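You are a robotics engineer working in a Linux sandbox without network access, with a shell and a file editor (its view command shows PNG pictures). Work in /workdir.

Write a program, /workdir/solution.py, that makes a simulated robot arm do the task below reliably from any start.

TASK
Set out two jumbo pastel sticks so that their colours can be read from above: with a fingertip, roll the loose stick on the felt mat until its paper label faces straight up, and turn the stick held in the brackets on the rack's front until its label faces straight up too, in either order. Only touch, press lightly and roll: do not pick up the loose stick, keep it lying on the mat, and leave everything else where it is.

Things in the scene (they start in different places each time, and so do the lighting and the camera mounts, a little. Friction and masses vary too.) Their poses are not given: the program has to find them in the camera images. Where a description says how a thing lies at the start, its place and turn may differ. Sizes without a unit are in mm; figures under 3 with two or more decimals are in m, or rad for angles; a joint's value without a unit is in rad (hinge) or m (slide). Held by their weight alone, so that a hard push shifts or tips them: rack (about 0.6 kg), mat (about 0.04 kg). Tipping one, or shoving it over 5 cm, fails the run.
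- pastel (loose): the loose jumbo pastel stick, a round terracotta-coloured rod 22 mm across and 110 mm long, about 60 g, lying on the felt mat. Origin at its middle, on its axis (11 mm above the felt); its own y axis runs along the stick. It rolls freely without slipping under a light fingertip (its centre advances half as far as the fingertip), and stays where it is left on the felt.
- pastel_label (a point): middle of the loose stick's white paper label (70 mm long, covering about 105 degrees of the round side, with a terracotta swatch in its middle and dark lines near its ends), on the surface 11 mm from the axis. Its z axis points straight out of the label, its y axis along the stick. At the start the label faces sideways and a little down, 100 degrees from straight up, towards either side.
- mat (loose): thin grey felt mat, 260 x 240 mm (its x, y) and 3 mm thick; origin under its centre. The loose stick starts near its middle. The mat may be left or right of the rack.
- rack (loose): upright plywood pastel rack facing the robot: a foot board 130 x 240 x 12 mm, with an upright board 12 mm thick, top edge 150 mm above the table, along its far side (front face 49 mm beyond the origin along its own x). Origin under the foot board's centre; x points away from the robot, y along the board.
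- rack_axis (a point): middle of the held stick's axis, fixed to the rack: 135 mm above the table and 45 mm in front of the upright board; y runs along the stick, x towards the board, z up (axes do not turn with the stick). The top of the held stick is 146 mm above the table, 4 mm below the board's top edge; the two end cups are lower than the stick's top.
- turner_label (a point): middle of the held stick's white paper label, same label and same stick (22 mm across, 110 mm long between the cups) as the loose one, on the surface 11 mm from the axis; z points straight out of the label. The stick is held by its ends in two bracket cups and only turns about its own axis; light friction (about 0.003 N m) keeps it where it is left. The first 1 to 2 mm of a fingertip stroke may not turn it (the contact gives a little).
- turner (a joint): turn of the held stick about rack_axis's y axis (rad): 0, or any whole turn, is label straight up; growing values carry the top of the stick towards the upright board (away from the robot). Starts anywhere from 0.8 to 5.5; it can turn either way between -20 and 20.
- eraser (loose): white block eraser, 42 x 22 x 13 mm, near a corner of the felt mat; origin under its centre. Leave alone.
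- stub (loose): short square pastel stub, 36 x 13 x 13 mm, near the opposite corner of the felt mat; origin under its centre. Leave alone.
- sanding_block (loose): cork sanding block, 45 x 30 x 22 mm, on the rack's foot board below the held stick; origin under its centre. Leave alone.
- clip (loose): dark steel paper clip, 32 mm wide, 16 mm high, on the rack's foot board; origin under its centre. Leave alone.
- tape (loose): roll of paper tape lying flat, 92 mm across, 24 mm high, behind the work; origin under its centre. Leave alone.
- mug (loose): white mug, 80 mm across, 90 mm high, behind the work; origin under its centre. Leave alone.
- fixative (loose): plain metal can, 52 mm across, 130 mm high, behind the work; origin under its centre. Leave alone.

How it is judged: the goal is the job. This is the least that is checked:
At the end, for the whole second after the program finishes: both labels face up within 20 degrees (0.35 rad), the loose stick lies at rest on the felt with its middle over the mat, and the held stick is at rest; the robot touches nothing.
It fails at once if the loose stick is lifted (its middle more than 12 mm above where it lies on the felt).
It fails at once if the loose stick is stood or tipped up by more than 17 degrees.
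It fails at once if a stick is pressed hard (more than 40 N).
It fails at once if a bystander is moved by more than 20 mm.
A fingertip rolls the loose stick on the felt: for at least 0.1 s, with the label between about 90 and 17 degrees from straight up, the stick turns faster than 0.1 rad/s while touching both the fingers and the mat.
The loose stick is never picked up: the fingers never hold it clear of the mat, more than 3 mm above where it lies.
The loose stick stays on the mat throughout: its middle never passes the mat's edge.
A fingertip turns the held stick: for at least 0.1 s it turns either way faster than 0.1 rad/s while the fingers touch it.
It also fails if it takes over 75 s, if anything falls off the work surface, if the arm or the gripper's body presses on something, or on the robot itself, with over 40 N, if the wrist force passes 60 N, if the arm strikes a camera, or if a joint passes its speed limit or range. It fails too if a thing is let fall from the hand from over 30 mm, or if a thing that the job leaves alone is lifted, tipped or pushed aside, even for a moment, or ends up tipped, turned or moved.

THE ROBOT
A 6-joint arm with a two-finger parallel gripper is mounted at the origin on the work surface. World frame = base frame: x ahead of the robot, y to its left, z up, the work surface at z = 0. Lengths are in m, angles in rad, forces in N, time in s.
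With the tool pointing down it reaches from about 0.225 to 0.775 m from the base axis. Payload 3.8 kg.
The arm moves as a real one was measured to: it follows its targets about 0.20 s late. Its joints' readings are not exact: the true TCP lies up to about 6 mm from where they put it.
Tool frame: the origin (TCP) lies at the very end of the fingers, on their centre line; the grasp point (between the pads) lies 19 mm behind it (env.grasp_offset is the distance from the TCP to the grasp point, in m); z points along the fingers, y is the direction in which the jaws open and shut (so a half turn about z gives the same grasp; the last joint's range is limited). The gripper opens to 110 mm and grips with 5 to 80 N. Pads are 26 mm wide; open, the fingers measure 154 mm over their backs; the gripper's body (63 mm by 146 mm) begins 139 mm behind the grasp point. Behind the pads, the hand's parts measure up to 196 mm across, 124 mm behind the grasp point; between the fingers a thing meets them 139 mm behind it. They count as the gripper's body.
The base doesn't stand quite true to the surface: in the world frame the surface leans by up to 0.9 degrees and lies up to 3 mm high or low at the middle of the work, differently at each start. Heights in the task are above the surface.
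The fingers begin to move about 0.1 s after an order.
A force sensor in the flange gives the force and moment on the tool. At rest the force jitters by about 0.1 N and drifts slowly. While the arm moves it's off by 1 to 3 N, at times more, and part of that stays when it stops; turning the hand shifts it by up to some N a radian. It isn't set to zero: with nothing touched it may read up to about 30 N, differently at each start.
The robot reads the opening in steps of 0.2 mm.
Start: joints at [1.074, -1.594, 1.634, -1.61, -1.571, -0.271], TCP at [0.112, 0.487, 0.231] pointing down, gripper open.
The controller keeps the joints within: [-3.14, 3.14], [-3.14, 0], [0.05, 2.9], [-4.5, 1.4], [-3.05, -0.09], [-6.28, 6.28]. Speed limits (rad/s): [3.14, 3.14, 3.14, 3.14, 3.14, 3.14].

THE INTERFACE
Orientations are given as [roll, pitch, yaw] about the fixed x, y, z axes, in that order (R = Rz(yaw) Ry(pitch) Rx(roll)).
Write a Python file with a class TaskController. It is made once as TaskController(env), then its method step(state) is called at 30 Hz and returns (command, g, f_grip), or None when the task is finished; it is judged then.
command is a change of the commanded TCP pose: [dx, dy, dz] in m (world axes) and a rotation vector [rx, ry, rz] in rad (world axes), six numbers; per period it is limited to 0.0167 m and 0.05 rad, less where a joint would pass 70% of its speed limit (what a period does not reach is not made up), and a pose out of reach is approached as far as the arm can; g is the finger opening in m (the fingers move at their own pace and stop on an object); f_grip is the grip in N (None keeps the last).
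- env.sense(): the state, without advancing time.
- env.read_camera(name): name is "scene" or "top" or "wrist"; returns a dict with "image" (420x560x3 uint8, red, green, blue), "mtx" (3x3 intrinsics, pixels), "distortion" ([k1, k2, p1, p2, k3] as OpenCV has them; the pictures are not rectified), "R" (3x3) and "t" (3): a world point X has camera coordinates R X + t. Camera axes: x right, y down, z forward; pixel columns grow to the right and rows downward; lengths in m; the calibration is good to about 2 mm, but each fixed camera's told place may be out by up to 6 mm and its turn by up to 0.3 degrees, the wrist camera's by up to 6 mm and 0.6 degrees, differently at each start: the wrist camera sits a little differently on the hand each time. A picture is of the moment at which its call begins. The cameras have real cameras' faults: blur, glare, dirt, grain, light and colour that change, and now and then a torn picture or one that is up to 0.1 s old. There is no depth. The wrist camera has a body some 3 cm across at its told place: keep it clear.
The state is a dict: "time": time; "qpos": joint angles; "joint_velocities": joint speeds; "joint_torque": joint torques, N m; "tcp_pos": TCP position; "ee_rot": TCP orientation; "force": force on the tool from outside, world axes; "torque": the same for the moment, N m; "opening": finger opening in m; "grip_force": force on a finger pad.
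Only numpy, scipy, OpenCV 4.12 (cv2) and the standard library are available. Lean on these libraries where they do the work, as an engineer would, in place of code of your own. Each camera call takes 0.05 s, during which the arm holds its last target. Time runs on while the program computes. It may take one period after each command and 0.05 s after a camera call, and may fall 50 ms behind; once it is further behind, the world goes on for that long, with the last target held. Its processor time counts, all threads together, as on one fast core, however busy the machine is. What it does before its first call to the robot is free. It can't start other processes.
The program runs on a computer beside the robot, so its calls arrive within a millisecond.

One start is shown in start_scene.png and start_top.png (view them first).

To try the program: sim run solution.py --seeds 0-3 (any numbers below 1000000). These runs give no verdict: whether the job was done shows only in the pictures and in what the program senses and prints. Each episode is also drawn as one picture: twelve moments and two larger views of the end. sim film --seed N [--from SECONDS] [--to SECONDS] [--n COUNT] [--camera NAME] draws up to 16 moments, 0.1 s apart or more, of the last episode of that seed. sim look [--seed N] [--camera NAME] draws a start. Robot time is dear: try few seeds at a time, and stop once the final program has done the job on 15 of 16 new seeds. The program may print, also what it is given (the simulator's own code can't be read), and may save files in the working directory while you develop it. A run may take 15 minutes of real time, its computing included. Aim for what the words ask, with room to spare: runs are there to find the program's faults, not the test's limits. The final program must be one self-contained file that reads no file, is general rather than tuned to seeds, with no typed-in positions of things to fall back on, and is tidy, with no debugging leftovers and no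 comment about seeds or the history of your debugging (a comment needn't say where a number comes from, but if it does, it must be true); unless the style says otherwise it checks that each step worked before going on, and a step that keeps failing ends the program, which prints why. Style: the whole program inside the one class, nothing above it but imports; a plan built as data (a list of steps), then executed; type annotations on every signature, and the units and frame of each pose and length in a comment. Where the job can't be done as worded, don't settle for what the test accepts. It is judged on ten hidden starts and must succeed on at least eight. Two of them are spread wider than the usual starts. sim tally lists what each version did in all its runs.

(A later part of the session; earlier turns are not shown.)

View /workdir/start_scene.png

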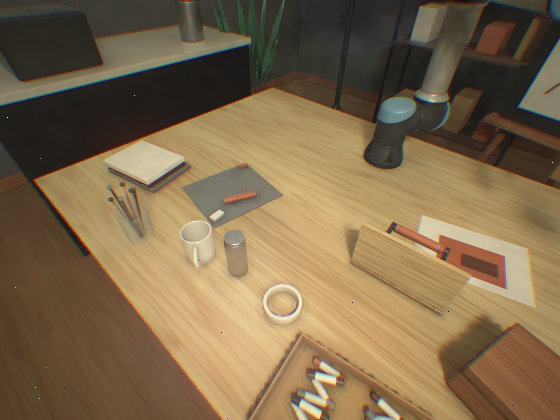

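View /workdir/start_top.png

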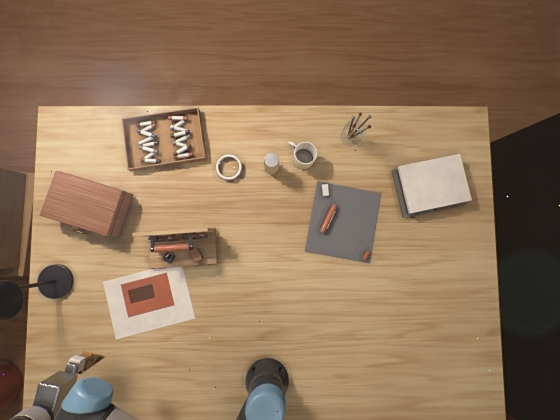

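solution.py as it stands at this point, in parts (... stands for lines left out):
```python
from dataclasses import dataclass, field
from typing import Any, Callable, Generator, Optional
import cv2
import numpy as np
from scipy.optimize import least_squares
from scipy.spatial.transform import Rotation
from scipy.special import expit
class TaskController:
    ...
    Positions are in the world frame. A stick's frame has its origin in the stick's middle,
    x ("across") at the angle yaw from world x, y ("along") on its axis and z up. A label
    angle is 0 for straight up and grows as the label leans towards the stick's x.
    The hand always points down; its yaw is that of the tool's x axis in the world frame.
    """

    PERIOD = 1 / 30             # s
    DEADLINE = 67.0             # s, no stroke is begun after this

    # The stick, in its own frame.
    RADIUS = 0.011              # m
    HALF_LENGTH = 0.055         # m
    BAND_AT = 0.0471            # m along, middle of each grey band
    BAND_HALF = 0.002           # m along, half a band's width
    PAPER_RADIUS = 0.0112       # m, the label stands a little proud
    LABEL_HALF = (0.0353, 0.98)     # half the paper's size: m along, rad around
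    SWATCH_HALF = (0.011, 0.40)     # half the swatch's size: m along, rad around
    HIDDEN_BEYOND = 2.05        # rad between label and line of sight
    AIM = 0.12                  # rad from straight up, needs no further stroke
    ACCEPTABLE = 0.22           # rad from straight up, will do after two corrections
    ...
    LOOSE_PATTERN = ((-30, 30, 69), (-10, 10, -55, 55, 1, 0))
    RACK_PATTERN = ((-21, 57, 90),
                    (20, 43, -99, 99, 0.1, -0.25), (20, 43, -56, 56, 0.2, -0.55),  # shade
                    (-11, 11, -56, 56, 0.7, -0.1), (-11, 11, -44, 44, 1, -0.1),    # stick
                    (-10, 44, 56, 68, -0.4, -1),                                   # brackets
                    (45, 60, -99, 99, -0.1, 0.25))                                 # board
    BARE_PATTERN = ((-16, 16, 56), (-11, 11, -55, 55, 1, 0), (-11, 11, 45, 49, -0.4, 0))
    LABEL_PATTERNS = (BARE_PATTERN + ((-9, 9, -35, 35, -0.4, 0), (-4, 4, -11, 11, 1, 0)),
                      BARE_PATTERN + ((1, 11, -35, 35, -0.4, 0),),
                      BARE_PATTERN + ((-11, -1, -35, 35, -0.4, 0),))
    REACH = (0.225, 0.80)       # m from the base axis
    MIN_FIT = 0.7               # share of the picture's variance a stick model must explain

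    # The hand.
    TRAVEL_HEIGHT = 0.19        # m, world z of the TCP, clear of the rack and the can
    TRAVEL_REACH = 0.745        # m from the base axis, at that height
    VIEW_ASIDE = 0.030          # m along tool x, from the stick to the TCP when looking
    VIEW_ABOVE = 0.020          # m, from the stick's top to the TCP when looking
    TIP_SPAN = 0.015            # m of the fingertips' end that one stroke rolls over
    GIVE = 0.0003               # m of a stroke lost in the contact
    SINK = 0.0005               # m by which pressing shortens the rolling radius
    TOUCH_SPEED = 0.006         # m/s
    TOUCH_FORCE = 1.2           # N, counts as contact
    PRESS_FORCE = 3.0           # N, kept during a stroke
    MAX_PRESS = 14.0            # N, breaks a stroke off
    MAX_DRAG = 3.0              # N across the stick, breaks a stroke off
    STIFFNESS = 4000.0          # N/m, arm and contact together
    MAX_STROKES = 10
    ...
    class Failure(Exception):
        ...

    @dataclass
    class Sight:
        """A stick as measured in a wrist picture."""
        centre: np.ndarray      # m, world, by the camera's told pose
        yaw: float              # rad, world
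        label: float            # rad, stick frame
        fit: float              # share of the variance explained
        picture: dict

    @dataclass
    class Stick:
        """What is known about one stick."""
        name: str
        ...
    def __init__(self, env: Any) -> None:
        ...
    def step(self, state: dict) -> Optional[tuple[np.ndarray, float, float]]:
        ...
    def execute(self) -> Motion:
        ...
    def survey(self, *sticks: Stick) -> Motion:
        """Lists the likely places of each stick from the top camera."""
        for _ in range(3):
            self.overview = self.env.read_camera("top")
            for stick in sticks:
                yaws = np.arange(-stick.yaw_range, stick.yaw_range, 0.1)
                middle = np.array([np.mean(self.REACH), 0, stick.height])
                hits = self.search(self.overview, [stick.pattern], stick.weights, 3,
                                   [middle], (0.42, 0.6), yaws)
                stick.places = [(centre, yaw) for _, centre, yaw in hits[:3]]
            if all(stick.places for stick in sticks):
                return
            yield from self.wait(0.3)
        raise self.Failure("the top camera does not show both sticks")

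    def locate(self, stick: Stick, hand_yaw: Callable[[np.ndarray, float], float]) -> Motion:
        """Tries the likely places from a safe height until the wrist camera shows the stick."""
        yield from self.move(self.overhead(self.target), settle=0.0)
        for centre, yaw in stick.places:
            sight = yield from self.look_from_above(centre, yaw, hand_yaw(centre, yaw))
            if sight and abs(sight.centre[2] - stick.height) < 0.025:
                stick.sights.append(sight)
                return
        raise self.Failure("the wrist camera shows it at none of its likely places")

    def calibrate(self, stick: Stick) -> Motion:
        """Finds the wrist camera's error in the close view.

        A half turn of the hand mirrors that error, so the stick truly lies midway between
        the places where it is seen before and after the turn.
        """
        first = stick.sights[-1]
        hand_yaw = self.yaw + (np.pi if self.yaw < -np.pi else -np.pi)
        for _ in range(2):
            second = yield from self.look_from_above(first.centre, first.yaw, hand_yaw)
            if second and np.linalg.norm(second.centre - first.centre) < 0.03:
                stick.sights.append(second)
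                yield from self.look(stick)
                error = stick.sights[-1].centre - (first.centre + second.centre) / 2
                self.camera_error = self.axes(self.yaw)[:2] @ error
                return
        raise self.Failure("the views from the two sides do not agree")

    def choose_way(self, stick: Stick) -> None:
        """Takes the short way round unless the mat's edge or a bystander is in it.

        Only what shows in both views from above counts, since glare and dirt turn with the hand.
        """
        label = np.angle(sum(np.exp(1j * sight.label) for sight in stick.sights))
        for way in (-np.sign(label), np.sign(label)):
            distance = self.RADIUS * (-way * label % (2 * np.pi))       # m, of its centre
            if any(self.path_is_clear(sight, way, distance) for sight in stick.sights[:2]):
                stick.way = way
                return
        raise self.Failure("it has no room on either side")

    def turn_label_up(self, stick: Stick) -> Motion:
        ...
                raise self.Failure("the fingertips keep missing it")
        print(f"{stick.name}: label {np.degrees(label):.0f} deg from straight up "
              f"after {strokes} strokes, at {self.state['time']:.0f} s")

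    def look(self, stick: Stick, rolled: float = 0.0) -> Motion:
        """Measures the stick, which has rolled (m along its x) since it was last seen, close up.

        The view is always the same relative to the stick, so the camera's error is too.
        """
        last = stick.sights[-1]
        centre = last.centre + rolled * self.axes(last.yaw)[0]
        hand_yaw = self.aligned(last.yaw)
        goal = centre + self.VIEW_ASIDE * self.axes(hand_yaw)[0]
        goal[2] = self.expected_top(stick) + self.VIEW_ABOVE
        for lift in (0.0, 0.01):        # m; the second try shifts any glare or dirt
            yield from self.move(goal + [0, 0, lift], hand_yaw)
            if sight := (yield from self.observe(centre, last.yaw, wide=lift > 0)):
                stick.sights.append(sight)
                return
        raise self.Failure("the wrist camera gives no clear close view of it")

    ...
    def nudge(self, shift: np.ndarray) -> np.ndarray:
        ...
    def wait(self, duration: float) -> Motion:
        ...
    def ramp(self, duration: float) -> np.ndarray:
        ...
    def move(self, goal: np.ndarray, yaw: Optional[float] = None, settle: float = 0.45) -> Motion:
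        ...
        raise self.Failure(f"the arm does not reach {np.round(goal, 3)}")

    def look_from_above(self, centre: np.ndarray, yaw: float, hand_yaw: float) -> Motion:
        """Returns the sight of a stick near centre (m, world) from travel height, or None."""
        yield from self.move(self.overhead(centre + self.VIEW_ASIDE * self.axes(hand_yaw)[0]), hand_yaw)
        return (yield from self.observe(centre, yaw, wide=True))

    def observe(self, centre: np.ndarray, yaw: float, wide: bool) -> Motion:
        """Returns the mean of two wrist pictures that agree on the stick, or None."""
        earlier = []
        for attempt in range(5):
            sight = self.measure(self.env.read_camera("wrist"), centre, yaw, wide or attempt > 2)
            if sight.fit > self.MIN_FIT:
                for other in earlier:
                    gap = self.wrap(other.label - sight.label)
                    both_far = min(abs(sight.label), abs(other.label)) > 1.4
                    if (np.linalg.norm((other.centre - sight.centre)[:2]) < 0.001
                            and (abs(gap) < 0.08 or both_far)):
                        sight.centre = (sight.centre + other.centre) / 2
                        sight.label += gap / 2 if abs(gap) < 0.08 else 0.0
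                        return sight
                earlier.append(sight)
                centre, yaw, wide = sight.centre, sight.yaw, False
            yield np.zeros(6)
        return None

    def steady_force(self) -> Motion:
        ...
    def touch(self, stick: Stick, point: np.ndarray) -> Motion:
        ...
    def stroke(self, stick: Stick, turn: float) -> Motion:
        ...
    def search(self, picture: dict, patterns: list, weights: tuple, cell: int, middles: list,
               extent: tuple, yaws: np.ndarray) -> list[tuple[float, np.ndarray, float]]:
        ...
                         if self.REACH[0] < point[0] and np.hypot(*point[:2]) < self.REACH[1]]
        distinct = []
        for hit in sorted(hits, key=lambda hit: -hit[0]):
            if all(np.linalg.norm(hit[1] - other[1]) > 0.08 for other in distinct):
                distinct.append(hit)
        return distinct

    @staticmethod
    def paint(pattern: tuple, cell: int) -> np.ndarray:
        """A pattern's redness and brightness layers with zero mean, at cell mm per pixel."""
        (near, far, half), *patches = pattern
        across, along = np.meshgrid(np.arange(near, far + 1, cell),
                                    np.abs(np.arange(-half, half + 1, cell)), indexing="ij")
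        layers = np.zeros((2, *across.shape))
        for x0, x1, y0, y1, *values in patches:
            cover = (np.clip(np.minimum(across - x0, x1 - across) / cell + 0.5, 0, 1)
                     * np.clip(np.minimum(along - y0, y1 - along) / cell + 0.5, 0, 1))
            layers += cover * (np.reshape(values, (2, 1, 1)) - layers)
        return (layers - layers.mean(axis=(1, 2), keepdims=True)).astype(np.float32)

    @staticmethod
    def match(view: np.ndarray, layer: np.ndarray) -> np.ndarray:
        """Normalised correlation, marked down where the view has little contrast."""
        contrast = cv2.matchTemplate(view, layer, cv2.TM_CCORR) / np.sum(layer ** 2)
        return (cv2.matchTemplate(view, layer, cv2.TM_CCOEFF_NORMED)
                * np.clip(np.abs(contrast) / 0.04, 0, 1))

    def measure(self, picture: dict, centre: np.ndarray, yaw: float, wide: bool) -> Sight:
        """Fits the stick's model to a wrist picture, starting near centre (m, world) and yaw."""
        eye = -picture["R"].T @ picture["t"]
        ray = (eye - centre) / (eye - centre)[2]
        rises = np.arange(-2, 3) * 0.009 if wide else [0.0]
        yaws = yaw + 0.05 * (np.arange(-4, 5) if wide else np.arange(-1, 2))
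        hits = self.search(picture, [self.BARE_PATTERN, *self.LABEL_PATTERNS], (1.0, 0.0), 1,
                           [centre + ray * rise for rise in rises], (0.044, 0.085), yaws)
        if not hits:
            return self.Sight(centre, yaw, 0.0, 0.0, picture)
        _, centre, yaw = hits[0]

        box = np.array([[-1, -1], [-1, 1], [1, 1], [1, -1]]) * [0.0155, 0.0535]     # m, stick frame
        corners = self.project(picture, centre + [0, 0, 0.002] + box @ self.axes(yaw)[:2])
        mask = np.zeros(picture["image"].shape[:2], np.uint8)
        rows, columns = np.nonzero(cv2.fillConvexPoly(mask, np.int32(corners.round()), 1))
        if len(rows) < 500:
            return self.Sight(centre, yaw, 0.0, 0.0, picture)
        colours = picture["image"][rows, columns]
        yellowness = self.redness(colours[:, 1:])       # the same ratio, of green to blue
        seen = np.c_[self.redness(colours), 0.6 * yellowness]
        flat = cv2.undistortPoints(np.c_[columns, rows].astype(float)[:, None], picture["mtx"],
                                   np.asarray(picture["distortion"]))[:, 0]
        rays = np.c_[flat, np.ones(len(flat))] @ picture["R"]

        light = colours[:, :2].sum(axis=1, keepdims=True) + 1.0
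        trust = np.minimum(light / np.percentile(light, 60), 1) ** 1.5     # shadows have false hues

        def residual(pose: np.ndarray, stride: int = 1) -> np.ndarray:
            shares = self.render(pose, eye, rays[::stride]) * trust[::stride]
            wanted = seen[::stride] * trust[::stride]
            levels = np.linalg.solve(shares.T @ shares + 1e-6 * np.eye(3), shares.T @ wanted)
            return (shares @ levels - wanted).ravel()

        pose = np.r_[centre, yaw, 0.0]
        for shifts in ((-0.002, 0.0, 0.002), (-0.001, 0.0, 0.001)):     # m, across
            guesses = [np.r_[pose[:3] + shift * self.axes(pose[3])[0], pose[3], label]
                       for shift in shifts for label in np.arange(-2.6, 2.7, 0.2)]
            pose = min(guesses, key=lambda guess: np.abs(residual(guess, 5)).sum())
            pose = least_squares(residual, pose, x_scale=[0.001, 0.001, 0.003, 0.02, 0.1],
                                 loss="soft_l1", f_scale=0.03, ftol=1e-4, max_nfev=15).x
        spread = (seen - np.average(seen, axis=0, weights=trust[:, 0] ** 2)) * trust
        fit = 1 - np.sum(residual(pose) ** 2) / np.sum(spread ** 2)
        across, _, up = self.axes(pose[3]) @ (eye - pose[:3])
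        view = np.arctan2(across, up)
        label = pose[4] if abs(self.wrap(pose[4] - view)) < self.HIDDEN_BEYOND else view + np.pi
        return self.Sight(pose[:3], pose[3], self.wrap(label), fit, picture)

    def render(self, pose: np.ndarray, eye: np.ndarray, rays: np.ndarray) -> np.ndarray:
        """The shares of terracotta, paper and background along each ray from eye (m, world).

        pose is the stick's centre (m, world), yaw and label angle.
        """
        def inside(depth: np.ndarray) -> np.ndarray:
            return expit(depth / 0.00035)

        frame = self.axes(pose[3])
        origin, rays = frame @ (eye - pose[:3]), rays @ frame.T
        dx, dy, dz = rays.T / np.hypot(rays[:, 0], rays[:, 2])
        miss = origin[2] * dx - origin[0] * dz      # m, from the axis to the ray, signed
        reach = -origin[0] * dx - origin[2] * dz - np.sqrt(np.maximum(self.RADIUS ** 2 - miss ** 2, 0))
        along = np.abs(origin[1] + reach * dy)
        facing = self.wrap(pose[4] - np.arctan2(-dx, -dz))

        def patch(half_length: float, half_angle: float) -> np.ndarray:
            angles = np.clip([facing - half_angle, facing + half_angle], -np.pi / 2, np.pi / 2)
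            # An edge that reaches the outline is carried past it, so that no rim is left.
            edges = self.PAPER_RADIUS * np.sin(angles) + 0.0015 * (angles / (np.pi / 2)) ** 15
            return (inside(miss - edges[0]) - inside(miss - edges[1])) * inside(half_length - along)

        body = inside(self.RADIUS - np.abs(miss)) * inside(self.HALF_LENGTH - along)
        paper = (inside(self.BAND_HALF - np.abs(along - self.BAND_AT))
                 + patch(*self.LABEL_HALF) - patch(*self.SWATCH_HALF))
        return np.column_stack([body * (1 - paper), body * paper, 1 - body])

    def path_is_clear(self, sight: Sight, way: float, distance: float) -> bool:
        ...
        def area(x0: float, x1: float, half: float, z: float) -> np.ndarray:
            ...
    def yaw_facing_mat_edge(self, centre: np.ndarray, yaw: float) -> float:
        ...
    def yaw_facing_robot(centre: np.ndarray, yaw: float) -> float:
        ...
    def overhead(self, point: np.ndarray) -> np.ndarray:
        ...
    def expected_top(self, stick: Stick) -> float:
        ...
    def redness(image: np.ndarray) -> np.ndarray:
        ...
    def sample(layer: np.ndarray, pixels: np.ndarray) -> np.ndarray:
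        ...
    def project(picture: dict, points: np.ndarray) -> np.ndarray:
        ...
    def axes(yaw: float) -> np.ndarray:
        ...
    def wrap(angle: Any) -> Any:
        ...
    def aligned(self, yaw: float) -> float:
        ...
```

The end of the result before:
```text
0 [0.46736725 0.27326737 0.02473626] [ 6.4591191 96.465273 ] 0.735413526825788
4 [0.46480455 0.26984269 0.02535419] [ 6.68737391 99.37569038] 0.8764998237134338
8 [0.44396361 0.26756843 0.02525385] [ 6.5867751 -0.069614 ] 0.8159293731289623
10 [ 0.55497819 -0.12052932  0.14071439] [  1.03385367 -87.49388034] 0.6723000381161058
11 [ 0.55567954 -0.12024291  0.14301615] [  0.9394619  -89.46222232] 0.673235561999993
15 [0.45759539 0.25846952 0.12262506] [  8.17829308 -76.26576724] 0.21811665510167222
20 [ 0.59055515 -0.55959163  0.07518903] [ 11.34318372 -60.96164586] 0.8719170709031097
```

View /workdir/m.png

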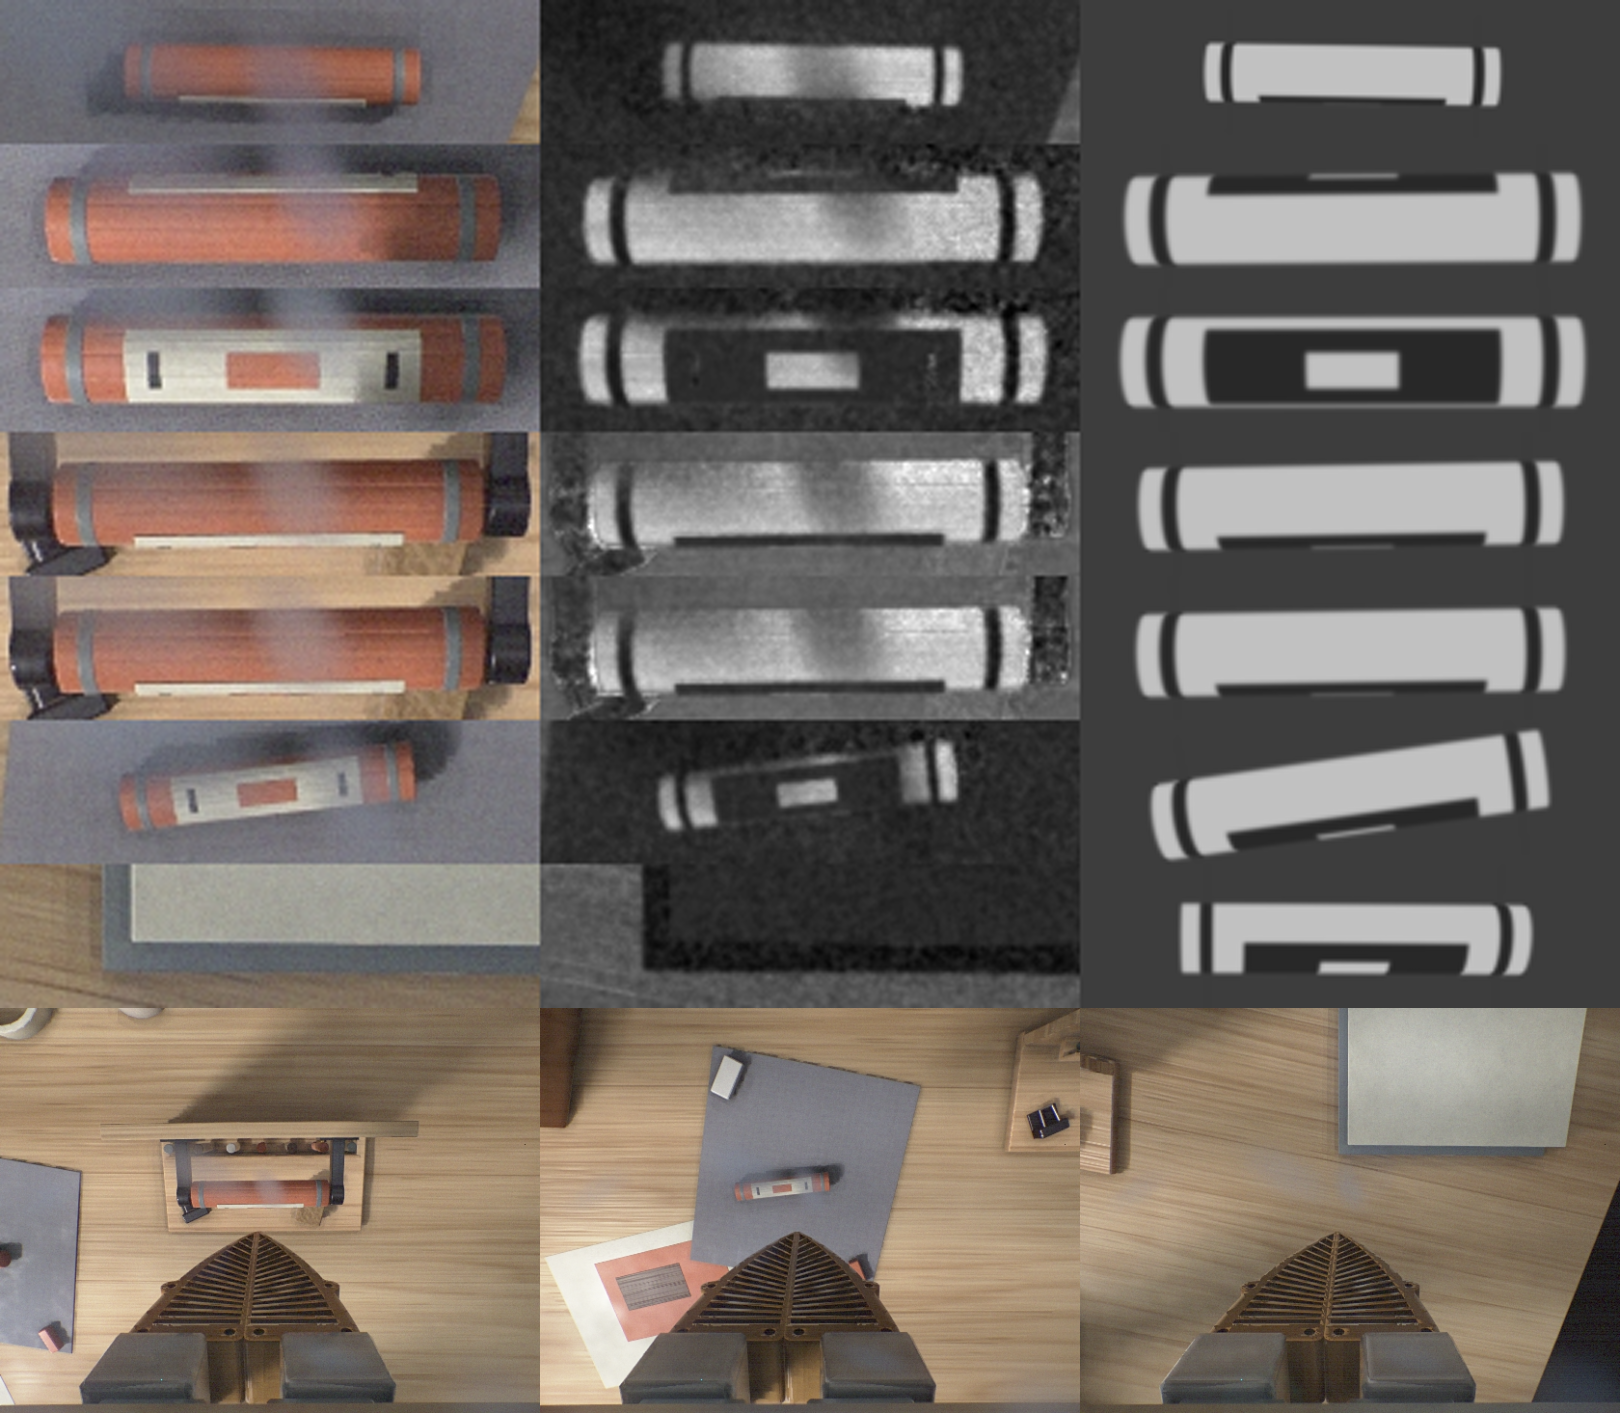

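```bash
cd /workdir; python3 - <<'E'
s=open('solution.py').read()
def rep(a,b):
    global s
    assert s.count(a)==1,a
    s=s.replace(a,b)
def between(a,b,new):
    global s
    i=s.index(a);j=s.index(b,i);s=s[:i]+new+s[j:]
between("        spread = (seen","        across, _, up =",'''        model = np.zeros(mask.shape, np.float32)
        model[rows, columns] = self.render(pose, eye, rays) @ [1.0, 0.0, 0.25]
        fit = self.edge_agreement(model, self.redness(picture["image"]), mask)
''')
rep("    def render(",'''    @staticmethod
    def edge_agreement(model: np.ndarray, seen: np.ndarray, mask: np.ndarray) -> float:
        """The correlation of two pictures' gradients within mask, which smudges hardly change."""
        inner = cv2.erode(mask, np.ones((5, 5))) > 0
        first, second = (np.concatenate([cv2.Sobel(layer, -1, dx, 1 - dx, ksize=5)[inner] for dx in (0, 1)])
                         for layer in (model, seen))
        return float(first @ second / (np.linalg.norm(first) * np.linalg.norm(second) + 1e-9))

    def render(''')
rep("# share of the picture's variance a stick model must explain","# least agreement of a picture's edges with the stick's model")
rep("# share of the variance explained","# agreement of the edges with the model, up to 1")
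rep('''        for centre, yaw in stick.places:
            sight = yield from self.look_from_above(centre, yaw, hand_yaw(centre, yaw))
            if sight and abs(sight.centre[2] - stick.height) < 0.025:
''','''        for centre, yaw in stick.places:
            sight = yield from self.look_from_above(centre, yaw, hand_yaw(centre, yaw))
            if sight and abs(sight.centre[2] - stick.height) < 0.025:
''')
between("        for _ in range(2):\n            second =","    def choose_way",'''        second = yield from self.look_from_above(first.centre, first.yaw, hand_yaw)
        if not second or np.linalg.norm(second.centre - first.centre) > 0.03:
            raise self.Failure("the views from the two sides do not agree")
        stick.sights.append(second)
        yield from self.look(stick)
        error = stick.sights[-1].centre - (first.centre + second.centre) / 2
        self.camera_error = self.axes(self.yaw)[:2] @ error

''')
between("        goal = centre + self.VIEW_ASIDE","                stick.sights.append(sight)\n                return\n        raise self.Failure(\"the wrist camera gives",'''        above = np.r_[centre[:2], self.expected_top(stick) + self.VIEW_ABOVE]
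        for aside in self.VIEW_ASIDE:
            yield from self.move(above + aside * self.axes(hand_yaw)[0], hand_yaw)
            if sight := (yield from self.observe(centre, last.yaw, wide=False)):
''')
rep("The view is always the same relative to the stick, so the camera's error is too.","The view is placed relative to the stick, so the camera's error stays the same.")
between("        yield from self.move(self.overhead(centre + self.VIEW_ASIDE","    def observe",'''        for aside in self.VIEW_ASIDE:
            yield from self.move(self.overhead(centre + aside * self.axes(hand_yaw)[0]), hand_yaw)
            if sight := (yield from self.observe(centre, yaw, wide=True)):
                return sight
        return None

''')
between("    VIEW_ASIDE =","    VIEW_ABOVE",'''    VIEW_ASIDE = (0.030, 0.055)     # m along tool x, from the stick to the TCP when looking;
                                    # the second view gets round glare or dirt in the first
''')
rep('''        for attempt in range(5):
            sight = self.measure(self.env.read_camera("wrist"), centre, yaw, wide or attempt > 2)''','''        for attempt in range(4):
            sight = self.measure(self.env.read_camera("wrist"), centre, yaw,
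                                 not earlier and (wide or attempt > 0))''')
rep("centre, yaw, wide = sight.centre, sight.yaw, False","centre, yaw = sight.centre, sight.yaw")
open('solution.py','w').write(s)
E
cat > t5.py <<'E'
import numpy as np,pickle,glob,sys
from multiprocessing import Pool
from solution import TaskController as T
s=T.__new__(T)
def f(n):
    log,M=pickle.load(open(n,'rb'));rng=np.random.default_rng(0)
    a=[s.measure(*m[:4]).fit for m in M[::2][:14]]
    b=[]
    for m in M[:1]+M[-1:]:
        for d in ([.06,0,0],[0,.12,0],[0,-.1,0],[.05,.07,0]): b.append(s.measure(m[0],m[1]+np.array(d)@s.axes(m[2]),m[2],True).fit)
    return n,np.round(a,2),np.round(b,2)
np.set_printoptions(linewidth=200)
for r in Pool(4).map(f,glob.glob('d/r_*.pkl')): print(*r)
E
OMP_NUM_THREADS=1 python3 t5.py
```

```text
d/r_21076.pkl [0.95 0.94 0.94 0.95 0.95 0.96 0.97 0.97 0.98 0.97 0.97] [ 0.   -0.27  0.1   0.26 -0.32  0.04 -0.3   0.  ]
d/r_8303.pkl [0.96 0.95 0.96 0.97 0.96] [ 0.    0.36  0.43  0.12  0.09 -0.23  0.21  0.  ]
d/r_13398.pkl [0.96 0.97 0.97 0.98 0.97 0.91 0.94 0.95 0.96 0.97 0.96] [-0.27 -0.3   0.06  0.3  -0.19  0.37  0.28  0.06]
d/r_10337.pkl [0.97 0.97 0.96 0.97 0.97 0.96 0.97 0.97 0.97 0.97 0.96] [ 0.   -0.11  0.41  0.    0.2   0.13  0.28  0.  ]
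d/r_8043.pkl [0.97 0.96 0.97 0.96 0.96 0.95 0.96 0.96 0.96 0.96] [ 0.    0.38  0.46  0.22 -0.02  0.41  0.33  0.21]
d/r_10051.pkl [0.96 0.96 0.93 0.95 0.96 0.93 0.92 0.94 0.94 0.95] [ 0.    0.38 -0.49  0.16 -0.43  0.33  0.3  -0.36]
d/r_8537.pkl [ 0.9   0.92  0.9   0.92  0.85  0.85  0.88  0.89  0.18  0.19 -0.07 -0.12 -0.1 ] [0.   0.26 0.41 0.47 0.   0.   0.   0.  ]
d/r_7977.pkl [0.97 0.96 0.96 0.96 0.97 0.98 0.98 0.97 0.97] [ 0.    0.39  0.27  0.16 -0.23  0.42  0.47  0.  ]
d/r_7877.pkl [0.96 0.97 0.96 0.97 0.96 0.95 0.95 0.96 0.96 0.96 0.96 0.95] [ 0.    0.33  0.39 -0.56 -0.23  0.32  0.36  0.46]
d/r_8710.pkl [0.96 0.97 0.96 0.98 0.96 0.93 0.97 0.97 0.98 0.97] [0.05 0.35 0.31 0.06 0.31 0.37 0.46 0.  ]
```

```bash
cd /workdir; python3 - <<'E'
s=open('solution.py').read()
def rep(a,b):
    global s
    assert s.count(a)==1,a
    s=s.replace(a,b)
rep('''            self.overview = self.env.read_camera("top")
''','''            shots = [self.env.read_camera("top") for _ in range(3)]
            image = np.uint8(np.median([shot["image"] for shot in shots], axis=0))
            self.overview = {**shots[0], "image": image}
''')
rep("MIN_FIT = 0.7  ","MIN_FIT = 0.65 ")
rep("DEADLINE = 67.0","DEADLINE = 65.0")
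open('solution.py','w').write(s)
E
cat solution.py dev_tail.py > dev.py; sim run dev.py --seeds 6
cp dev.py long.py; cat >> long.py <<'E'
    def path_is_clear(s,g,w,d): return d>.03 and _Base.path_is_clear(s,g,w,d)
E
sim run long.py --seeds 119; cat solution.py
```

```text
seed 6: ran (35.96 s, 2.08 s of it while the program computed)
  peaks (forces smoothed over 0.04 s; joint_speed as a share of its limit): {'wrist_N': 3.2, 'joint_speed': 0.55}
  printed:
    4.1 look [467.2 273.2  25.3] [ 6.5 97.1] 0.91 e0.1
    8.3 look [464.7 269.7  25. ] [  6.1 100.1] 0.93 e0.0
    9.8 look [464.8 269.8  25.4] [ 6.7 99.3] 0.90 e0.3
         stroke -50 top 31.79 herr 4.6 Fz 2.4 2.9 3.3 drag -0.3 0.7 n=42
    16.4 look [454.9 268.8  25.2] [ 6.5 52.7] 0.92 e0.2
         stroke -53 top 31.64 herr 4.5 Fz 2.4 3.1 3.5 drag -0.5 0.6 n=43
    21.0 look [444.  267.6  25.2] [ 6.6 -0.6] 0.85 e0.2
    loose stick: label -1 deg from straight up after 2 strokes, at 21 s
    24.2 look [ 556.  -120.   144.3] [  0.9 -89.4] 0.88 e0.3
    25.3 look [ 556.1 -119.9  144.4] [  1.  -89.8] 0.88 e0.1
         stroke 45 top 150.93 herr 4.5 Fz 2.5 2.8 3.1 drag -0.9 0.1 n=29
    29.9 look [ 555.8 -119.9  144.1] [  0.9 -41.2] 0.88 e0.2
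         stroke 41 top 150.82 herr 4.2 Fz 2.5 2.9 3.8 drag -0.9 -0.2 n=28
    34.0 look [ 556.2 -119.9  144.2] [0.8 1.7] 0.86 e0.2
    held stick: label 2 deg from straight up after 2 strokes, at 34 s
    r_8596 cam err [1.3 1.5] end 34.7
seed 6 drawn, picture: /workdir/pics/film_22_6.png
1 run
seed 119: ran (59.4 s, 2.48 s of it while the program computed)
  peaks (forces smoothed over 0.04 s; joint_speed as a share of its limit): {'wrist_N': 3.54, 'joint_speed': 0.62}
  printed:
    5.4 look [ 523.  -186.2   17. ] [51.2 99.9] 0.96 e0.1
    9.5 look [ 518.1 -202.3   16.6] [ 51.1 100.4] 0.97 e0.0
    11.0 look [ 518.3 -200.6   16.6] [ 51.1 101.1] 0.96 e0.2
         stroke 65 top 25.45 herr 2.2 Fz 2.3 3.0 4.0 drag -1.0 0.2 n=49
    17.5 look [ 525.9 -190.9   16.8] [  51.2 -169. ] 0.97 e0.2
         stroke 56 top 25.48 herr 2.4 Fz 2.6 3.0 3.5 drag -0.7 0.3 n=45
    22.1 look [ 533.1 -181.7   16.6] [  51.1 -169.2] 0.97 e0.2
         stroke 56 top 25.85 herr 1.8 Fz 1.9 2.8 3.7 drag -0.5 0.3 n=45
    26.7 look [ 539.6 -173.5   17.1] [ 51.2 -79.9] 0.96 e0.2
         stroke 40 top 25.85 herr 2.2 Fz 2.1 2.7 3.1 drag -1.0 0.2 n=37
    31.1 look [ 544.4 -167.2   17.1] [ 51.2 -39.6] 0.97 e0.2
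         stroke 40 top 25.69 herr 2.4 Fz 2.4 3.0 3.5 drag -0.9 0.2 n=37
    35.5 look [ 549.2 -161.2   17.1] [51.2  3.7] 0.95 e0.2
    loose stick: label 4 deg from straight up after 5 strokes, at 36 s
    39.2 look [679.5  88.5 140.9] [ -41.1 -170.2] 0.92 e0.1
    40.2 look [679.7  88.6 141. ] [ -40.9 -169.1] 0.92 e0.2
         stroke 56 top 149.64 herr 2.4 Fz 1.7 2.3 3.1 drag -0.9 0.2 n=32
    44.8 look [679.3  88.9 140.9] [ -40.9 -168.9] 0.94 e0.2
         stroke 56 top 149.31 herr 2.6 Fz 2.2 2.8 3.2 drag -0.9 0.0 n=32
    49.0 look [679.3  89.  141. ] [ -40.8 -105.6] 0.94 e0.2
         stroke 53 top 149.37 herr 2.6 Fz 2.0 2.6 3.2 drag -0.9 0.2 n=31
    53.2 look [679.2  89.  141. ] [-40.8 -52.3] 0.97 e0.2
         stroke 52 top 149.26 herr 2.8 Fz 1.9 2.6 2.9 drag -1.1 0.2 n=31
    57.5 look [679.3  88.9 140.9] [-40.8   2.8] 0.96 e0.2
    held stick: label 3 deg from straight up after 4 strokes, at 57 s
    r_16346 cam err [6.4 2.2] end 58.1
seed 119 drawn, picture: /workdir/pics/film_23_119.png
1 run
from dataclasses import dataclass, field
from typing import Any, Callable, Generator, Optional

import cv2
import numpy as np
from scipy.optimize import least_squares
from scipy.spatial.transform import Rotation
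from scipy.special import expit


class TaskController:
    """Turns the labels of two pastel sticks upwards by stroking them with the shut fingertips.

    The top camera finds the sticks roughly, the wrist camera measures each one's pose and
    label angle, and light force-controlled strokes turn it, with a new look after each.

    Lengths are in m, angles in rad, forces in N and times in s, unless marked mm.
    Positions are in the world frame. A stick's frame has its origin in the stick's middle,
    x ("across") at the angle yaw from world x, y ("along") on its axis and z up. A label
    angle is 0 for straight up and grows as the label leans towards the stick's x.
    The hand always points down; its yaw is that of the tool's x axis in the world frame.
    """

    PERIOD = 1 / 30             # s
    DEADLINE = 65.0             # s, no stroke is begun after this

    # The stick, in its own frame.
    RADIUS = 0.011              # m
    HALF_LENGTH = 0.055         # m
    BAND_AT = 0.0471            # m along, middle of each grey band
    BAND_HALF = 0.002           # m along, half a band's width
    PAPER_RADIUS = 0.0112       # m, the label stands a little proud
    LABEL_HALF = (0.0353, 0.98)     # half the paper's size: m along, rad around
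    SWATCH_HALF = (0.011, 0.40)     # half the swatch's size: m along, rad around
    HIDDEN_BEYOND = 2.05        # rad between label and line of sight
    AIM = 0.12                  # rad from straight up, needs no further stroke
    ACCEPTABLE = 0.22           # rad from straight up, will do after two corrections

    # Search patterns in the stick's frame, mm. The first row is the window (across from,
    # across to, half length); each further row paints a patch mirrored along the stick
    # (across from, across to, along from, along to, redness, brightness).
    LOOSE_PATTERN = ((-30, 30, 69), (-10, 10, -55, 55, 1, 0))
    RACK_PATTERN = ((-21, 57, 90),
                    (20, 43, -99, 99, 0.1, -0.25), (20, 43, -56, 56, 0.2, -0.55),  # shade
                    (-11, 11, -56, 56, 0.7, -0.1), (-11, 11, -44, 44, 1, -0.1),    # stick
                    (-10, 44, 56, 68, -0.4, -1),                                   # brackets
                    (45, 60, -99, 99, -0.1, 0.25))                                 # board
    BARE_PATTERN = ((-16, 16, 56), (-11, 11, -55, 55, 1, 0), (-11, 11, 45, 49, -0.4, 0))
    LABEL_PATTERNS = (BARE_PATTERN + ((-9, 9, -35, 35, -0.4, 0), (-4, 4, -11, 11, 1, 0)),
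                      BARE_PATTERN + ((1, 11, -35, 35, -0.4, 0),),
                      BARE_PATTERN + ((-11, -1, -35, 35, -0.4, 0),))
    REACH = (0.225, 0.80)       # m from the base axis
    MIN_FIT = 0.65              # least agreement of a picture's edges with the stick's model

    # The hand.
    TRAVEL_HEIGHT = 0.19        # m, world z of the TCP, clear of the rack and the can
    TRAVEL_REACH = 0.745        # m from the base axis, at that height
    VIEW_ASIDE = (0.030, 0.055)     # m along tool x, from the stick to the TCP when looking;
                                    # the second view gets round glare or dirt in the first
    VIEW_ABOVE = 0.020          # m, from the stick's top to the TCP when looking
    TIP_SPAN = 0.015            # m of the fingertips' end that one stroke rolls over
    GIVE = 0.0003               # m of a stroke lost in the contact
    SINK = 0.0005               # m by which pressing shortens the rolling radius
    TOUCH_SPEED = 0.006         # m/s
    TOUCH_FORCE = 1.2           # N, counts as contact
    PRESS_FORCE = 3.0           # N, kept during a stroke
    MAX_PRESS = 14.0            # N, breaks a stroke off
    MAX_DRAG = 3.0              # N across the stick, breaks a stroke off
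    STIFFNESS = 4000.0          # N/m, arm and contact together
    MAX_STROKES = 10

    Motion = Generator[np.ndarray, None, Any]   # yields one TCP command per period

    class Failure(Exception):
        """A step could not be done."""

    @dataclass
    class Sight:
        """A stick as measured in a wrist picture."""
        centre: np.ndarray      # m, world, by the camera's told pose
        yaw: float              # rad, world
        label: float            # rad, stick frame
        fit: float              # agreement of the edges with the model, up to 1
        picture: dict

    @dataclass
    class Stick:
        """What is known about one stick."""
        name: str
        height: float           # m, of its axis above the surface
        gearing: float          # fingertip travel per length of surface turned
        pattern: tuple          # how it looks from the top camera
        weights: tuple          # of redness and brightness in that pattern
        yaw_range: float        # rad either way from world x
        places: list = field(default_factory=list)      # (centre in m, yaw), world, best first
        sights: list = field(default_factory=list)      # newest last
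        top: Optional[float] = None     # m, world z of the TCP when touching it
        way: float = 0.0        # +1 or -1 along its x for the long strokes; 0 if not chosen

    def __init__(self, env: Any) -> None:
        self.env = env
        self.state = env.sense()
        self.target = np.array(self.state["tcp_pos"])   # m, world, commanded TCP position
        self.yaw = float(self.state["ee_rot"][2])       # rad, world, commanded, not wrapped
        self.overview: dict = {}            # the top camera's picture
        self.camera_error = np.zeros(2)     # m, tool x and y, seen minus true position
        self.height_error: Optional[float] = None       # m, world z, seen minus touched height

        loose = self.Stick("loose stick", 0.014, 2.0, self.LOOSE_PATTERN, (1.0, 0.0), np.pi / 2)
        held = self.Stick("held stick", 0.135, 1.0, self.RACK_PATTERN, (0.35, 0.65), 1.1)
        self.plan: list[tuple[str, Callable, tuple]] = [
            ("survey the table", self.survey, (loose, held)),
            ("find the loose stick", self.locate, (loose, self.yaw_facing_mat_edge)),
            ("calibrate the wrist camera", self.calibrate, (loose,)),
            ("choose the way to roll", self.choose_way, (loose,)),
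            ("roll the loose stick", self.turn_label_up, (loose,)),
            ("find the held stick", self.locate, (held, self.yaw_facing_robot)),
            ("look closely at the held stick", self.look, (held,)),
            ("turn the held stick", self.turn_label_up, (held,)),
        ]
        self.commands = self.execute()

    def step(self, state: dict) -> Optional[tuple[np.ndarray, float, float]]:
        self.state = state
        command = next(self.commands, None)
        return None if command is None else (command, 0.0, 20.0)

    def execute(self) -> Motion:
        for title, action, arguments in self.plan:
            try:
                yield from action(*arguments) or ()
            except self.Failure as failure:
                print(f"Stopped, could not {title}: {failure}")
                break
        yield from self.move(self.target + [0, 0, 0.02], settle=0.2)

    # ------------------------------------------------------------------ steps

    def survey(self, *sticks: Stick) -> Motion:
        """Lists the likely places of each stick from the top camera."""
        for _ in range(3):
            shots = [self.env.read_camera("top") for _ in range(3)]
            image = np.uint8(np.median([shot["image"] for shot in shots], axis=0))
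            self.overview = {**shots[0], "image": image}
            for stick in sticks:
                yaws = np.arange(-stick.yaw_range, stick.yaw_range, 0.1)
                middle = np.array([np.mean(self.REACH), 0, stick.height])
                hits = self.search(self.overview, [stick.pattern], stick.weights, 3,
                                   [middle], (0.42, 0.6), yaws)
                stick.places = [(centre, yaw) for _, centre, yaw in hits[:3]]
            if all(stick.places for stick in sticks):
                return
            yield from self.wait(0.3)
        raise self.Failure("the top camera does not show both sticks")

    def locate(self, stick: Stick, hand_yaw: Callable[[np.ndarray, float], float]) -> Motion:
        """Tries the likely places from a safe height until the wrist camera shows the stick."""
        yield from self.move(self.overhead(self.target), settle=0.0)
        for centre, yaw in stick.places:
            sight = yield from self.look_from_above(centre, yaw, hand_yaw(centre, yaw))
            if sight and abs(sight.centre[2] - stick.height) < 0.025:
                stick.sights.append(sight)
                return
        raise self.Failure("the wrist camera shows it at none of its likely places")

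    def calibrate(self, stick: Stick) -> Motion:
        """Finds the wrist camera's error in the close view.

        A half turn of the hand mirrors that error, so the stick truly lies midway between
        the places where it is seen before and after the turn.
        """
        first = stick.sights[-1]
        hand_yaw = self.yaw + (np.pi if self.yaw < -np.pi else -np.pi)
        second = yield from self.look_from_above(first.centre, first.yaw, hand_yaw)
        if not second or np.linalg.norm(second.centre - first.centre) > 0.03:
            raise self.Failure("the views from the two sides do not agree")
        stick.sights.append(second)
        yield from self.look(stick)
        error = stick.sights[-1].centre - (first.centre + second.centre) / 2
        self.camera_error = self.axes(self.yaw)[:2] @ error

    def choose_way(self, stick: Stick) -> None:
        """Takes the short way round unless the mat's edge or a bystander is in it.

        Only what shows in both views from above counts, since glare and dirt turn with the hand.
        """
        label = np.angle(sum(np.exp(1j * sight.label) for sight in stick.sights))
        for way in (-np.sign(label), np.sign(label)):
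            distance = self.RADIUS * (-way * label % (2 * np.pi))       # m, of its centre
            if any(self.path_is_clear(sight, way, distance) for sight in stick.sights[:2]):
                stick.way = way
                return
        raise self.Failure("it has no room on either side")

    def turn_label_up(self, stick: Stick) -> Motion:
        """Strokes and looks in turn until the label faces up."""
        strokes = corrections = misses = 0
        while abs(label := stick.sights[-1].label) > self.AIM:
            spent = strokes == self.MAX_STROKES or self.state["time"] > self.DEADLINE
            if abs(label) < self.ACCEPTABLE and (spent or corrections >= 2):
                break
            if spent:
                raise self.Failure(f"its label is still {np.degrees(label):.0f} deg from straight up")
            stick.way = stick.way or -np.sign(label)
            remaining = -label if abs(label) < 1.0 else stick.way * (-stick.way * label % (2 * np.pi))
            turn = remaining / np.ceil(abs(remaining) * self.RADIUS / self.TIP_SPAN)
            if (yield from self.stroke(stick, turn)):
                strokes += 1
                corrections += abs(label) < 2 * self.ACCEPTABLE
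                yield from self.look(stick, (stick.gearing - 1) * self.RADIUS * turn)
            elif (misses := misses + 1) < 3:
                stick.top = self.height_error = None
                yield from self.look(stick)
            else:
                raise self.Failure("the fingertips keep missing it")
        print(f"{stick.name}: label {np.degrees(label):.0f} deg from straight up "
              f"after {strokes} strokes, at {self.state['time']:.0f} s")
< truncated lines 270-381 >
...pth = self.PRESS_FORCE / self.STIFFNESS
        yield self.nudge(np.array([0, 0, stick.top - depth - self.target[2]]))
        yield from self.wait(0.15)
        return zero

    def stroke(self, stick: Stick, turn: float) -> Motion:
        """Turns the stick by turn (rad, stick frame) with one light stroke across its top.

        Returns whether the fingertips met it.
        """
        sight = stick.sights[-1]
        centre = sight.centre - self.camera_error @ self.axes(self.yaw)[:2]
        ahead = np.sign(turn) * self.axes(sight.yaw)[0]
        span = self.RADIUS * abs(turn)
        zero = yield from self.touch(stick, (centre - ahead * span / 2)[:2])
        if zero is None:
            return False
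        travel = (stick.gearing * self.RADIUS - self.SINK) * abs(turn) + self.GIVE
        for share in np.r_[self.ramp(0.35 + travel / 0.025), np.zeros(7)]:
            force = self.state["force"] - zero
            if force[2] > self.MAX_PRESS or abs(force @ ahead) > self.MAX_DRAG + 0.3 * force[2]:
                break
            rise = 2.5 * (force[2] - self.PRESS_FORCE) / self.STIFFNESS * self.PERIOD
            yield self.nudge(ahead * travel * share + [0, 0, rise])
        yield from self.move(self.target + [0, 0, 0.007], settle=0.0)
        return True

    # ----------------------------------------------------------------- vision

    def search(self, picture: dict, patterns: list, weights: tuple, cell: int, middles: list,
               extent: tuple, yaws: np.ndarray) -> list[tuple[float, np.ndarray, float]]:
        """Matches patterns of one window on level planes through middles (m, world), at all yaws.

        cell is the grid's pitch in mm and extent its half size in m (across, along).
        Returns the distinct hits as (score, centre in m, yaw), world frame, best first.
        """
        templates = [self.paint(pattern, cell) for pattern in patterns]
        features = (self.redness(picture["image"]),
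                    0.2 * np.log(picture["image"][..., 0].astype(np.float32) + 20))
        grid = np.stack(np.meshgrid(*(np.arange(-half, half, cell / 1000) for half in extent),
                                    indexing="ij"), axis=-1)
        near, _, half_length = patterns[0][0]
        row, column = -near // cell, half_length // cell    # the stick's middle in the window
        hits = []
        for middle in middles:
            for yaw in yaws:
                points = middle + grid @ self.axes(yaw)[:2]
                pixels = self.project(picture, points)
                views = [self.sample(feature, pixels) for feature in features]
                score = np.max([sum(weight * self.match(view, layer)
                                    for weight, view, layer in zip(weights, views, template) if weight)
                                for template in templates], axis=0)
                points = points[row:row + score.shape[0], column:column + score.shape[1]]
                peak = (score == cv2.dilate(score, np.ones((9, 9)))) & (score > 0.25)
                hits += [(value, point, yaw) for value, point in zip(score[peak], points[peak])
                         if self.REACH[0] < point[0] and np.hypot(*point[:2]) < self.REACH[1]]
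        distinct = []
        for hit in sorted(hits, key=lambda hit: -hit[0]):
            if all(np.linalg.norm(hit[1] - other[1]) > 0.08 for other in distinct):
                distinct.append(hit)
        return distinct

    @staticmethod
    def paint(pattern: tuple, cell: int) -> np.ndarray:
        """A pattern's redness and brightness layers with zero mean, at cell mm per pixel."""
        (near, far, half), *patches = pattern
        across, along = np.meshgrid(np.arange(near, far + 1, cell),
                                    np.abs(np.arange(-half, half + 1, cell)), indexing="ij")
        layers = np.zeros((2, *across.shape))
        for x0, x1, y0, y1, *values in patches:
            cover = (np.clip(np.minimum(across - x0, x1 - across) / cell + 0.5, 0, 1)
                     * np.clip(np.minimum(along - y0, y1 - along) / cell + 0.5, 0, 1))
            layers += cover * (np.reshape(values, (2, 1, 1)) - layers)
        return (layers - layers.mean(axis=(1, 2), keepdims=True)).astype(np.float32)

    @staticmethod
    def match(view: np.ndarray, layer: np.ndarray) -> np.ndarray:
        """Normalised correlation, marked down where the view has little contrast."""
        contrast = cv2.matchTemplate(view, layer, cv2.TM_CCORR) / np.sum(layer ** 2)
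        return (cv2.matchTemplate(view, layer, cv2.TM_CCOEFF_NORMED)
                * np.clip(np.abs(contrast) / 0.04, 0, 1))

    def measure(self, picture: dict, centre: np.ndarray, yaw: float, wide: bool) -> Sight:
        """Fits the stick's model to a wrist picture, starting near centre (m, world) and yaw."""
        eye = -picture["R"].T @ picture["t"]
        ray = (eye - centre) / (eye - centre)[2]
        rises = np.arange(-2, 3) * 0.009 if wide else [0.0]
        yaws = yaw + 0.05 * (np.arange(-4, 5) if wide else np.arange(-1, 2))
        hits = self.search(picture, [self.BARE_PATTERN, *self.LABEL_PATTERNS], (1.0, 0.0), 1,
                           [centre + ray * rise for rise in rises], (0.044, 0.085), yaws)
        if not hits:
            return self.Sight(centre, yaw, 0.0, 0.0, picture)
        _, centre, yaw = hits[0]

        box = np.array([[-1, -1], [-1, 1], [1, 1], [1, -1]]) * [0.0155, 0.0535]     # m, stick frame
        corners = self.project(picture, centre + [0, 0, 0.002] + box @ self.axes(yaw)[:2])
        mask = np.zeros(picture["image"].shape[:2], np.uint8)
        rows, columns = np.nonzero(cv2.fillConvexPoly(mask, np.int32(corners.round()), 1))
        if len(rows) < 500:
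            return self.Sight(centre, yaw, 0.0, 0.0, picture)
        colours = picture["image"][rows, columns]
        yellowness = self.redness(colours[:, 1:])       # the same ratio, of green to blue
        seen = np.c_[self.redness(colours), 0.6 * yellowness]
        flat = cv2.undistortPoints(np.c_[columns, rows].astype(float)[:, None], picture["mtx"],
                                   np.asarray(picture["distortion"]))[:, 0]
        rays = np.c_[flat, np.ones(len(flat))] @ picture["R"]

        light = colours[:, :2].sum(axis=1, keepdims=True) + 1.0
        trust = np.minimum(light / np.percentile(light, 60), 1) ** 1.5     # shadows have false hues

        def residual(pose: np.ndarray, stride: int = 1) -> np.ndarray:
            shares = self.render(pose, eye, rays[::stride]) * trust[::stride]
            wanted = seen[::stride] * trust[::stride]
            levels = np.linalg.solve(shares.T @ shares + 1e-6 * np.eye(3), shares.T @ wanted)
            return (shares @ levels - wanted).ravel()

        pose = np.r_[centre, yaw, 0.0]
        for shifts in ((-0.002, 0.0, 0.002), (-0.001, 0.0, 0.001)):     # m, across
            guesses = [np.r_[pose[:3] + shift * self.axes(pose[3])[0], pose[3], label]
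                       for shift in shifts for label in np.arange(-2.6, 2.7, 0.2)]
            pose = min(guesses, key=lambda guess: np.abs(residual(guess, 5)).sum())
            pose = least_squares(residual, pose, x_scale=[0.001, 0.001, 0.003, 0.02, 0.1],
                                 loss="soft_l1", f_scale=0.03, ftol=1e-4, max_nfev=15).x
        model = np.zeros(mask.shape, np.float32)
        model[rows, columns] = self.render(pose, eye, rays) @ [1.0, 0.0, 0.25]
        fit = self.edge_agreement(model, self.redness(picture["image"]), mask)
        across, _, up = self.axes(pose[3]) @ (eye - pose[:3])
        view = np.arctan2(across, up)
        label = pose[4] if abs(self.wrap(pose[4] - view)) < self.HIDDEN_BEYOND else view + np.pi
        return self.Sight(pose[:3], pose[3], self.wrap(label), fit, picture)

    @staticmethod
    def edge_agreement(model: np.ndarray, seen: np.ndarray, mask: np.ndarray) -> float:
        """The correlation of two pictures' gradients within mask, which smudges hardly change."""
        inner = cv2.erode(mask, np.ones((5, 5))) > 0
        first, second = (np.concatenate([cv2.Sobel(layer, -1, dx, 1 - dx, ksize=5)[inner] for dx in (0, 1)])
                         for layer in (model, seen))
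        return float(first @ second / (np.linalg.norm(first) * np.linalg.norm(second) + 1e-9))

    def render(self, pose: np.ndarray, eye: np.ndarray, rays: np.ndarray) -> np.ndarray:
        """The shares of terracotta, paper and background along each ray from eye (m, world).

        pose is the stick's centre (m, world), yaw and label angle.
        """
        def inside(depth: np.ndarray) -> np.ndarray:
            return expit(depth / 0.00035)

        frame = self.axes(pose[3])
        origin, rays = frame @ (eye - pose[:3]), rays @ frame.T
        dx, dy, dz = rays.T / np.hypot(rays[:, 0], rays[:, 2])
        miss = origin[2] * dx - origin[0] * dz      # m, from the axis to the ray, signed
        reach = -origin[0] * dx - origin[2] * dz - np.sqrt(np.maximum(self.RADIUS ** 2 - miss ** 2, 0))
        along = np.abs(origin[1] + reach * dy)
        facing = self.wrap(pose[4] - np.arctan2(-dx, -dz))

        def patch(half_length: float, half_angle: float) -> np.ndarray:
            angles = np.clip([facing - half_angle, facing + half_angle], -np.pi / 2, np.pi / 2)
            # An edge that reaches the outline is carried past it, so that no rim is left.
            edges = self.PAPER_RADIUS * np.sin(angles) + 0.0015 * (angles / (np.pi / 2)) ** 15
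            return (inside(miss - edges[0]) - inside(miss - edges[1])) * inside(half_length - along)

        body = inside(self.RADIUS - np.abs(miss)) * inside(self.HALF_LENGTH - along)
        paper = (inside(self.BAND_HALF - np.abs(along - self.BAND_AT))
                 + patch(*self.LABEL_HALF) - patch(*self.SWATCH_HALF))
        return np.column_stack([body * (1 - paper), body * paper, 1 - body])

    def path_is_clear(self, sight: Sight, way: float, distance: float) -> bool:
        """Whether the stick can roll distance (m) along way (+1 or -1 on its x) on bare felt."""
        image = cv2.GaussianBlur(np.float32(sight.picture["image"]), (0, 0), 1.0)

        def area(x0: float, x1: float, half: float, z: float) -> np.ndarray:
            """Redness, warmth and blue over a level rectangle (m, stick frame, x along way)."""
            x, y = np.meshgrid(way * np.arange(x0, x1, 0.001), np.arange(-half, half, 0.001))
            points = sight.centre + np.dstack([x, y, np.full_like(x, z)]) @ self.axes(sight.yaw)
            colours = self.sample(image, self.project(sight.picture, points)).reshape(-1, 3)
            red, _, blue = colours.T
            return np.array([self.redness(colours), (red - blue) / (red + blue + 40), blue])

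        terracotta = np.percentile(area(-0.008, 0.008, 0.04, 0.008)[0], 70)
        beside = np.hstack([area(-0.035, -0.016, 0.04, -self.RADIUS),
                            area(0.016, 0.035, 0.04, -self.RADIUS)])
        felt_redness, felt_warmth, _ = np.median(beside, axis=1)
        bright = 1.5 * np.percentile(beside[2], 75)

        redness, warmth, blue = area(0.014, distance + self.RADIUS + 0.003, self.HALF_LENGTH + 0.002, 0.0)
        stub = redness > 0.25 * felt_redness + 0.75 * terracotta
        eraser = (blue > bright) & (warmth < felt_warmth + 0.09)
        _, warmth, blue = np.median(area(distance + 0.003, distance + 0.009, 0.006, -self.RADIUS), axis=1)
        return bool(np.sum(stub | eraser) < 12 and warmth < felt_warmth + 0.09 and blue < bright)

    def yaw_facing_mat_edge(self, centre: np.ndarray, yaw: float) -> float:
        """The hand yaw with tool x across the stick at centre (m, world), towards the nearer edge.

        After the calibrating half turn the fingers then work on the side with more felt.
        """
        across = np.arange(-0.15, 0.151, 0.003)     # m
        strip = np.dstack(np.meshgrid(across, np.arange(-0.02, 0.021, 0.004))) @ self.axes(yaw)[:2]
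        pixels = self.project(self.overview, centre - [0, 0, self.RADIUS] + strip)
        colours = np.log(np.median(self.sample(self.overview["image"], pixels), axis=0) + 10)
        warmth = colours[:, 0] - colours[:, 2]
        felt = np.median(warmth[np.abs(np.abs(across) - 0.024) < 0.007])
        hand_yaw = yaw + (np.pi if across @ (warmth < felt + 0.15) > 0 else 0.0)
        return self.yaw + self.wrap(hand_yaw - self.yaw)

    # --------------------------------------------------------------- geometry

    @staticmethod
    def yaw_facing_robot(centre: np.ndarray, yaw: float) -> float:
        """The hand yaw that keeps the fingers in front of the rack's board, at any centre (m)."""
        return yaw - np.pi

    def overhead(self, point: np.ndarray) -> np.ndarray:
        """The place within reach at travel height that is nearest to point (both m, world)."""
        return np.r_[point[:2] * min(1.0, self.TRAVEL_REACH / np.hypot(*point[:2])), self.TRAVEL_HEIGHT]

    def expected_top(self, stick: Stick) -> float:
        """World z (m) of the TCP on touching the stick: as last felt, or else as seen."""
        if stick.top is not None:
            return stick.top
        return stick.sights[-1].centre[2] + self.RADIUS - (self.height_error or 0.0)

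    @staticmethod
    def redness(image: np.ndarray) -> np.ndarray:
        """High on terracotta, middling on wood, near zero on paper and felt, in light or shade."""
        red, green = np.float32(image[..., 0]), np.float32(image[..., 1])
        return np.clip((red - green) / (red + green + 10), -0.05, 0.35)

    @staticmethod
    def sample(layer: np.ndarray, pixels: np.ndarray) -> np.ndarray:
        return cv2.remap(layer, pixels, None, cv2.INTER_LINEAR, borderMode=cv2.BORDER_REPLICATE)

    @staticmethod
    def project(picture: dict, points: np.ndarray) -> np.ndarray:
        """Pixel (column, row) of each point (m, world).

        Written out because cv2.projectPoints also builds a Jacobian, too slow for whole grids.
        """
        x, y, z = np.moveaxis(np.float32(points @ picture["R"].T + picture["t"]), -1, 0)
        x, y = x / z, y / z
        k1, k2, p1, p2, k3 = np.float32(picture["distortion"])
        (fx, _, cx), (_, fy, cy), _ = np.float32(picture["mtx"])
        r2 = x * x + y * y
        radial = 1 + r2 * (k1 + r2 * (k2 + r2 * k3))
        return np.stack([fx * (x * radial + 2 * p1 * x * y + p2 * (r2 + 2 * x * x)) + cx,
                         fy * (y * radial + 2 * p2 * x * y + p1 * (r2 + 2 * y * y)) + cy], axis=-1)

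    @staticmethod
    def axes(yaw: float) -> np.ndarray:
        """Rows: the x, y and z axes (world) of an upright frame turned by yaw."""
        return Rotation.from_euler("z", yaw).as_matrix().T

    @staticmethod
    def wrap(angle: Any) -> Any:
        return (angle + np.pi) % (2 * np.pi) - np.pi

    def aligned(self, yaw: float) -> float:
        """The hand yaw nearest the present one that puts tool x across a stick of this yaw."""
        return yaw + np.pi * np.round((self.yaw - yaw) / np.pi)
```

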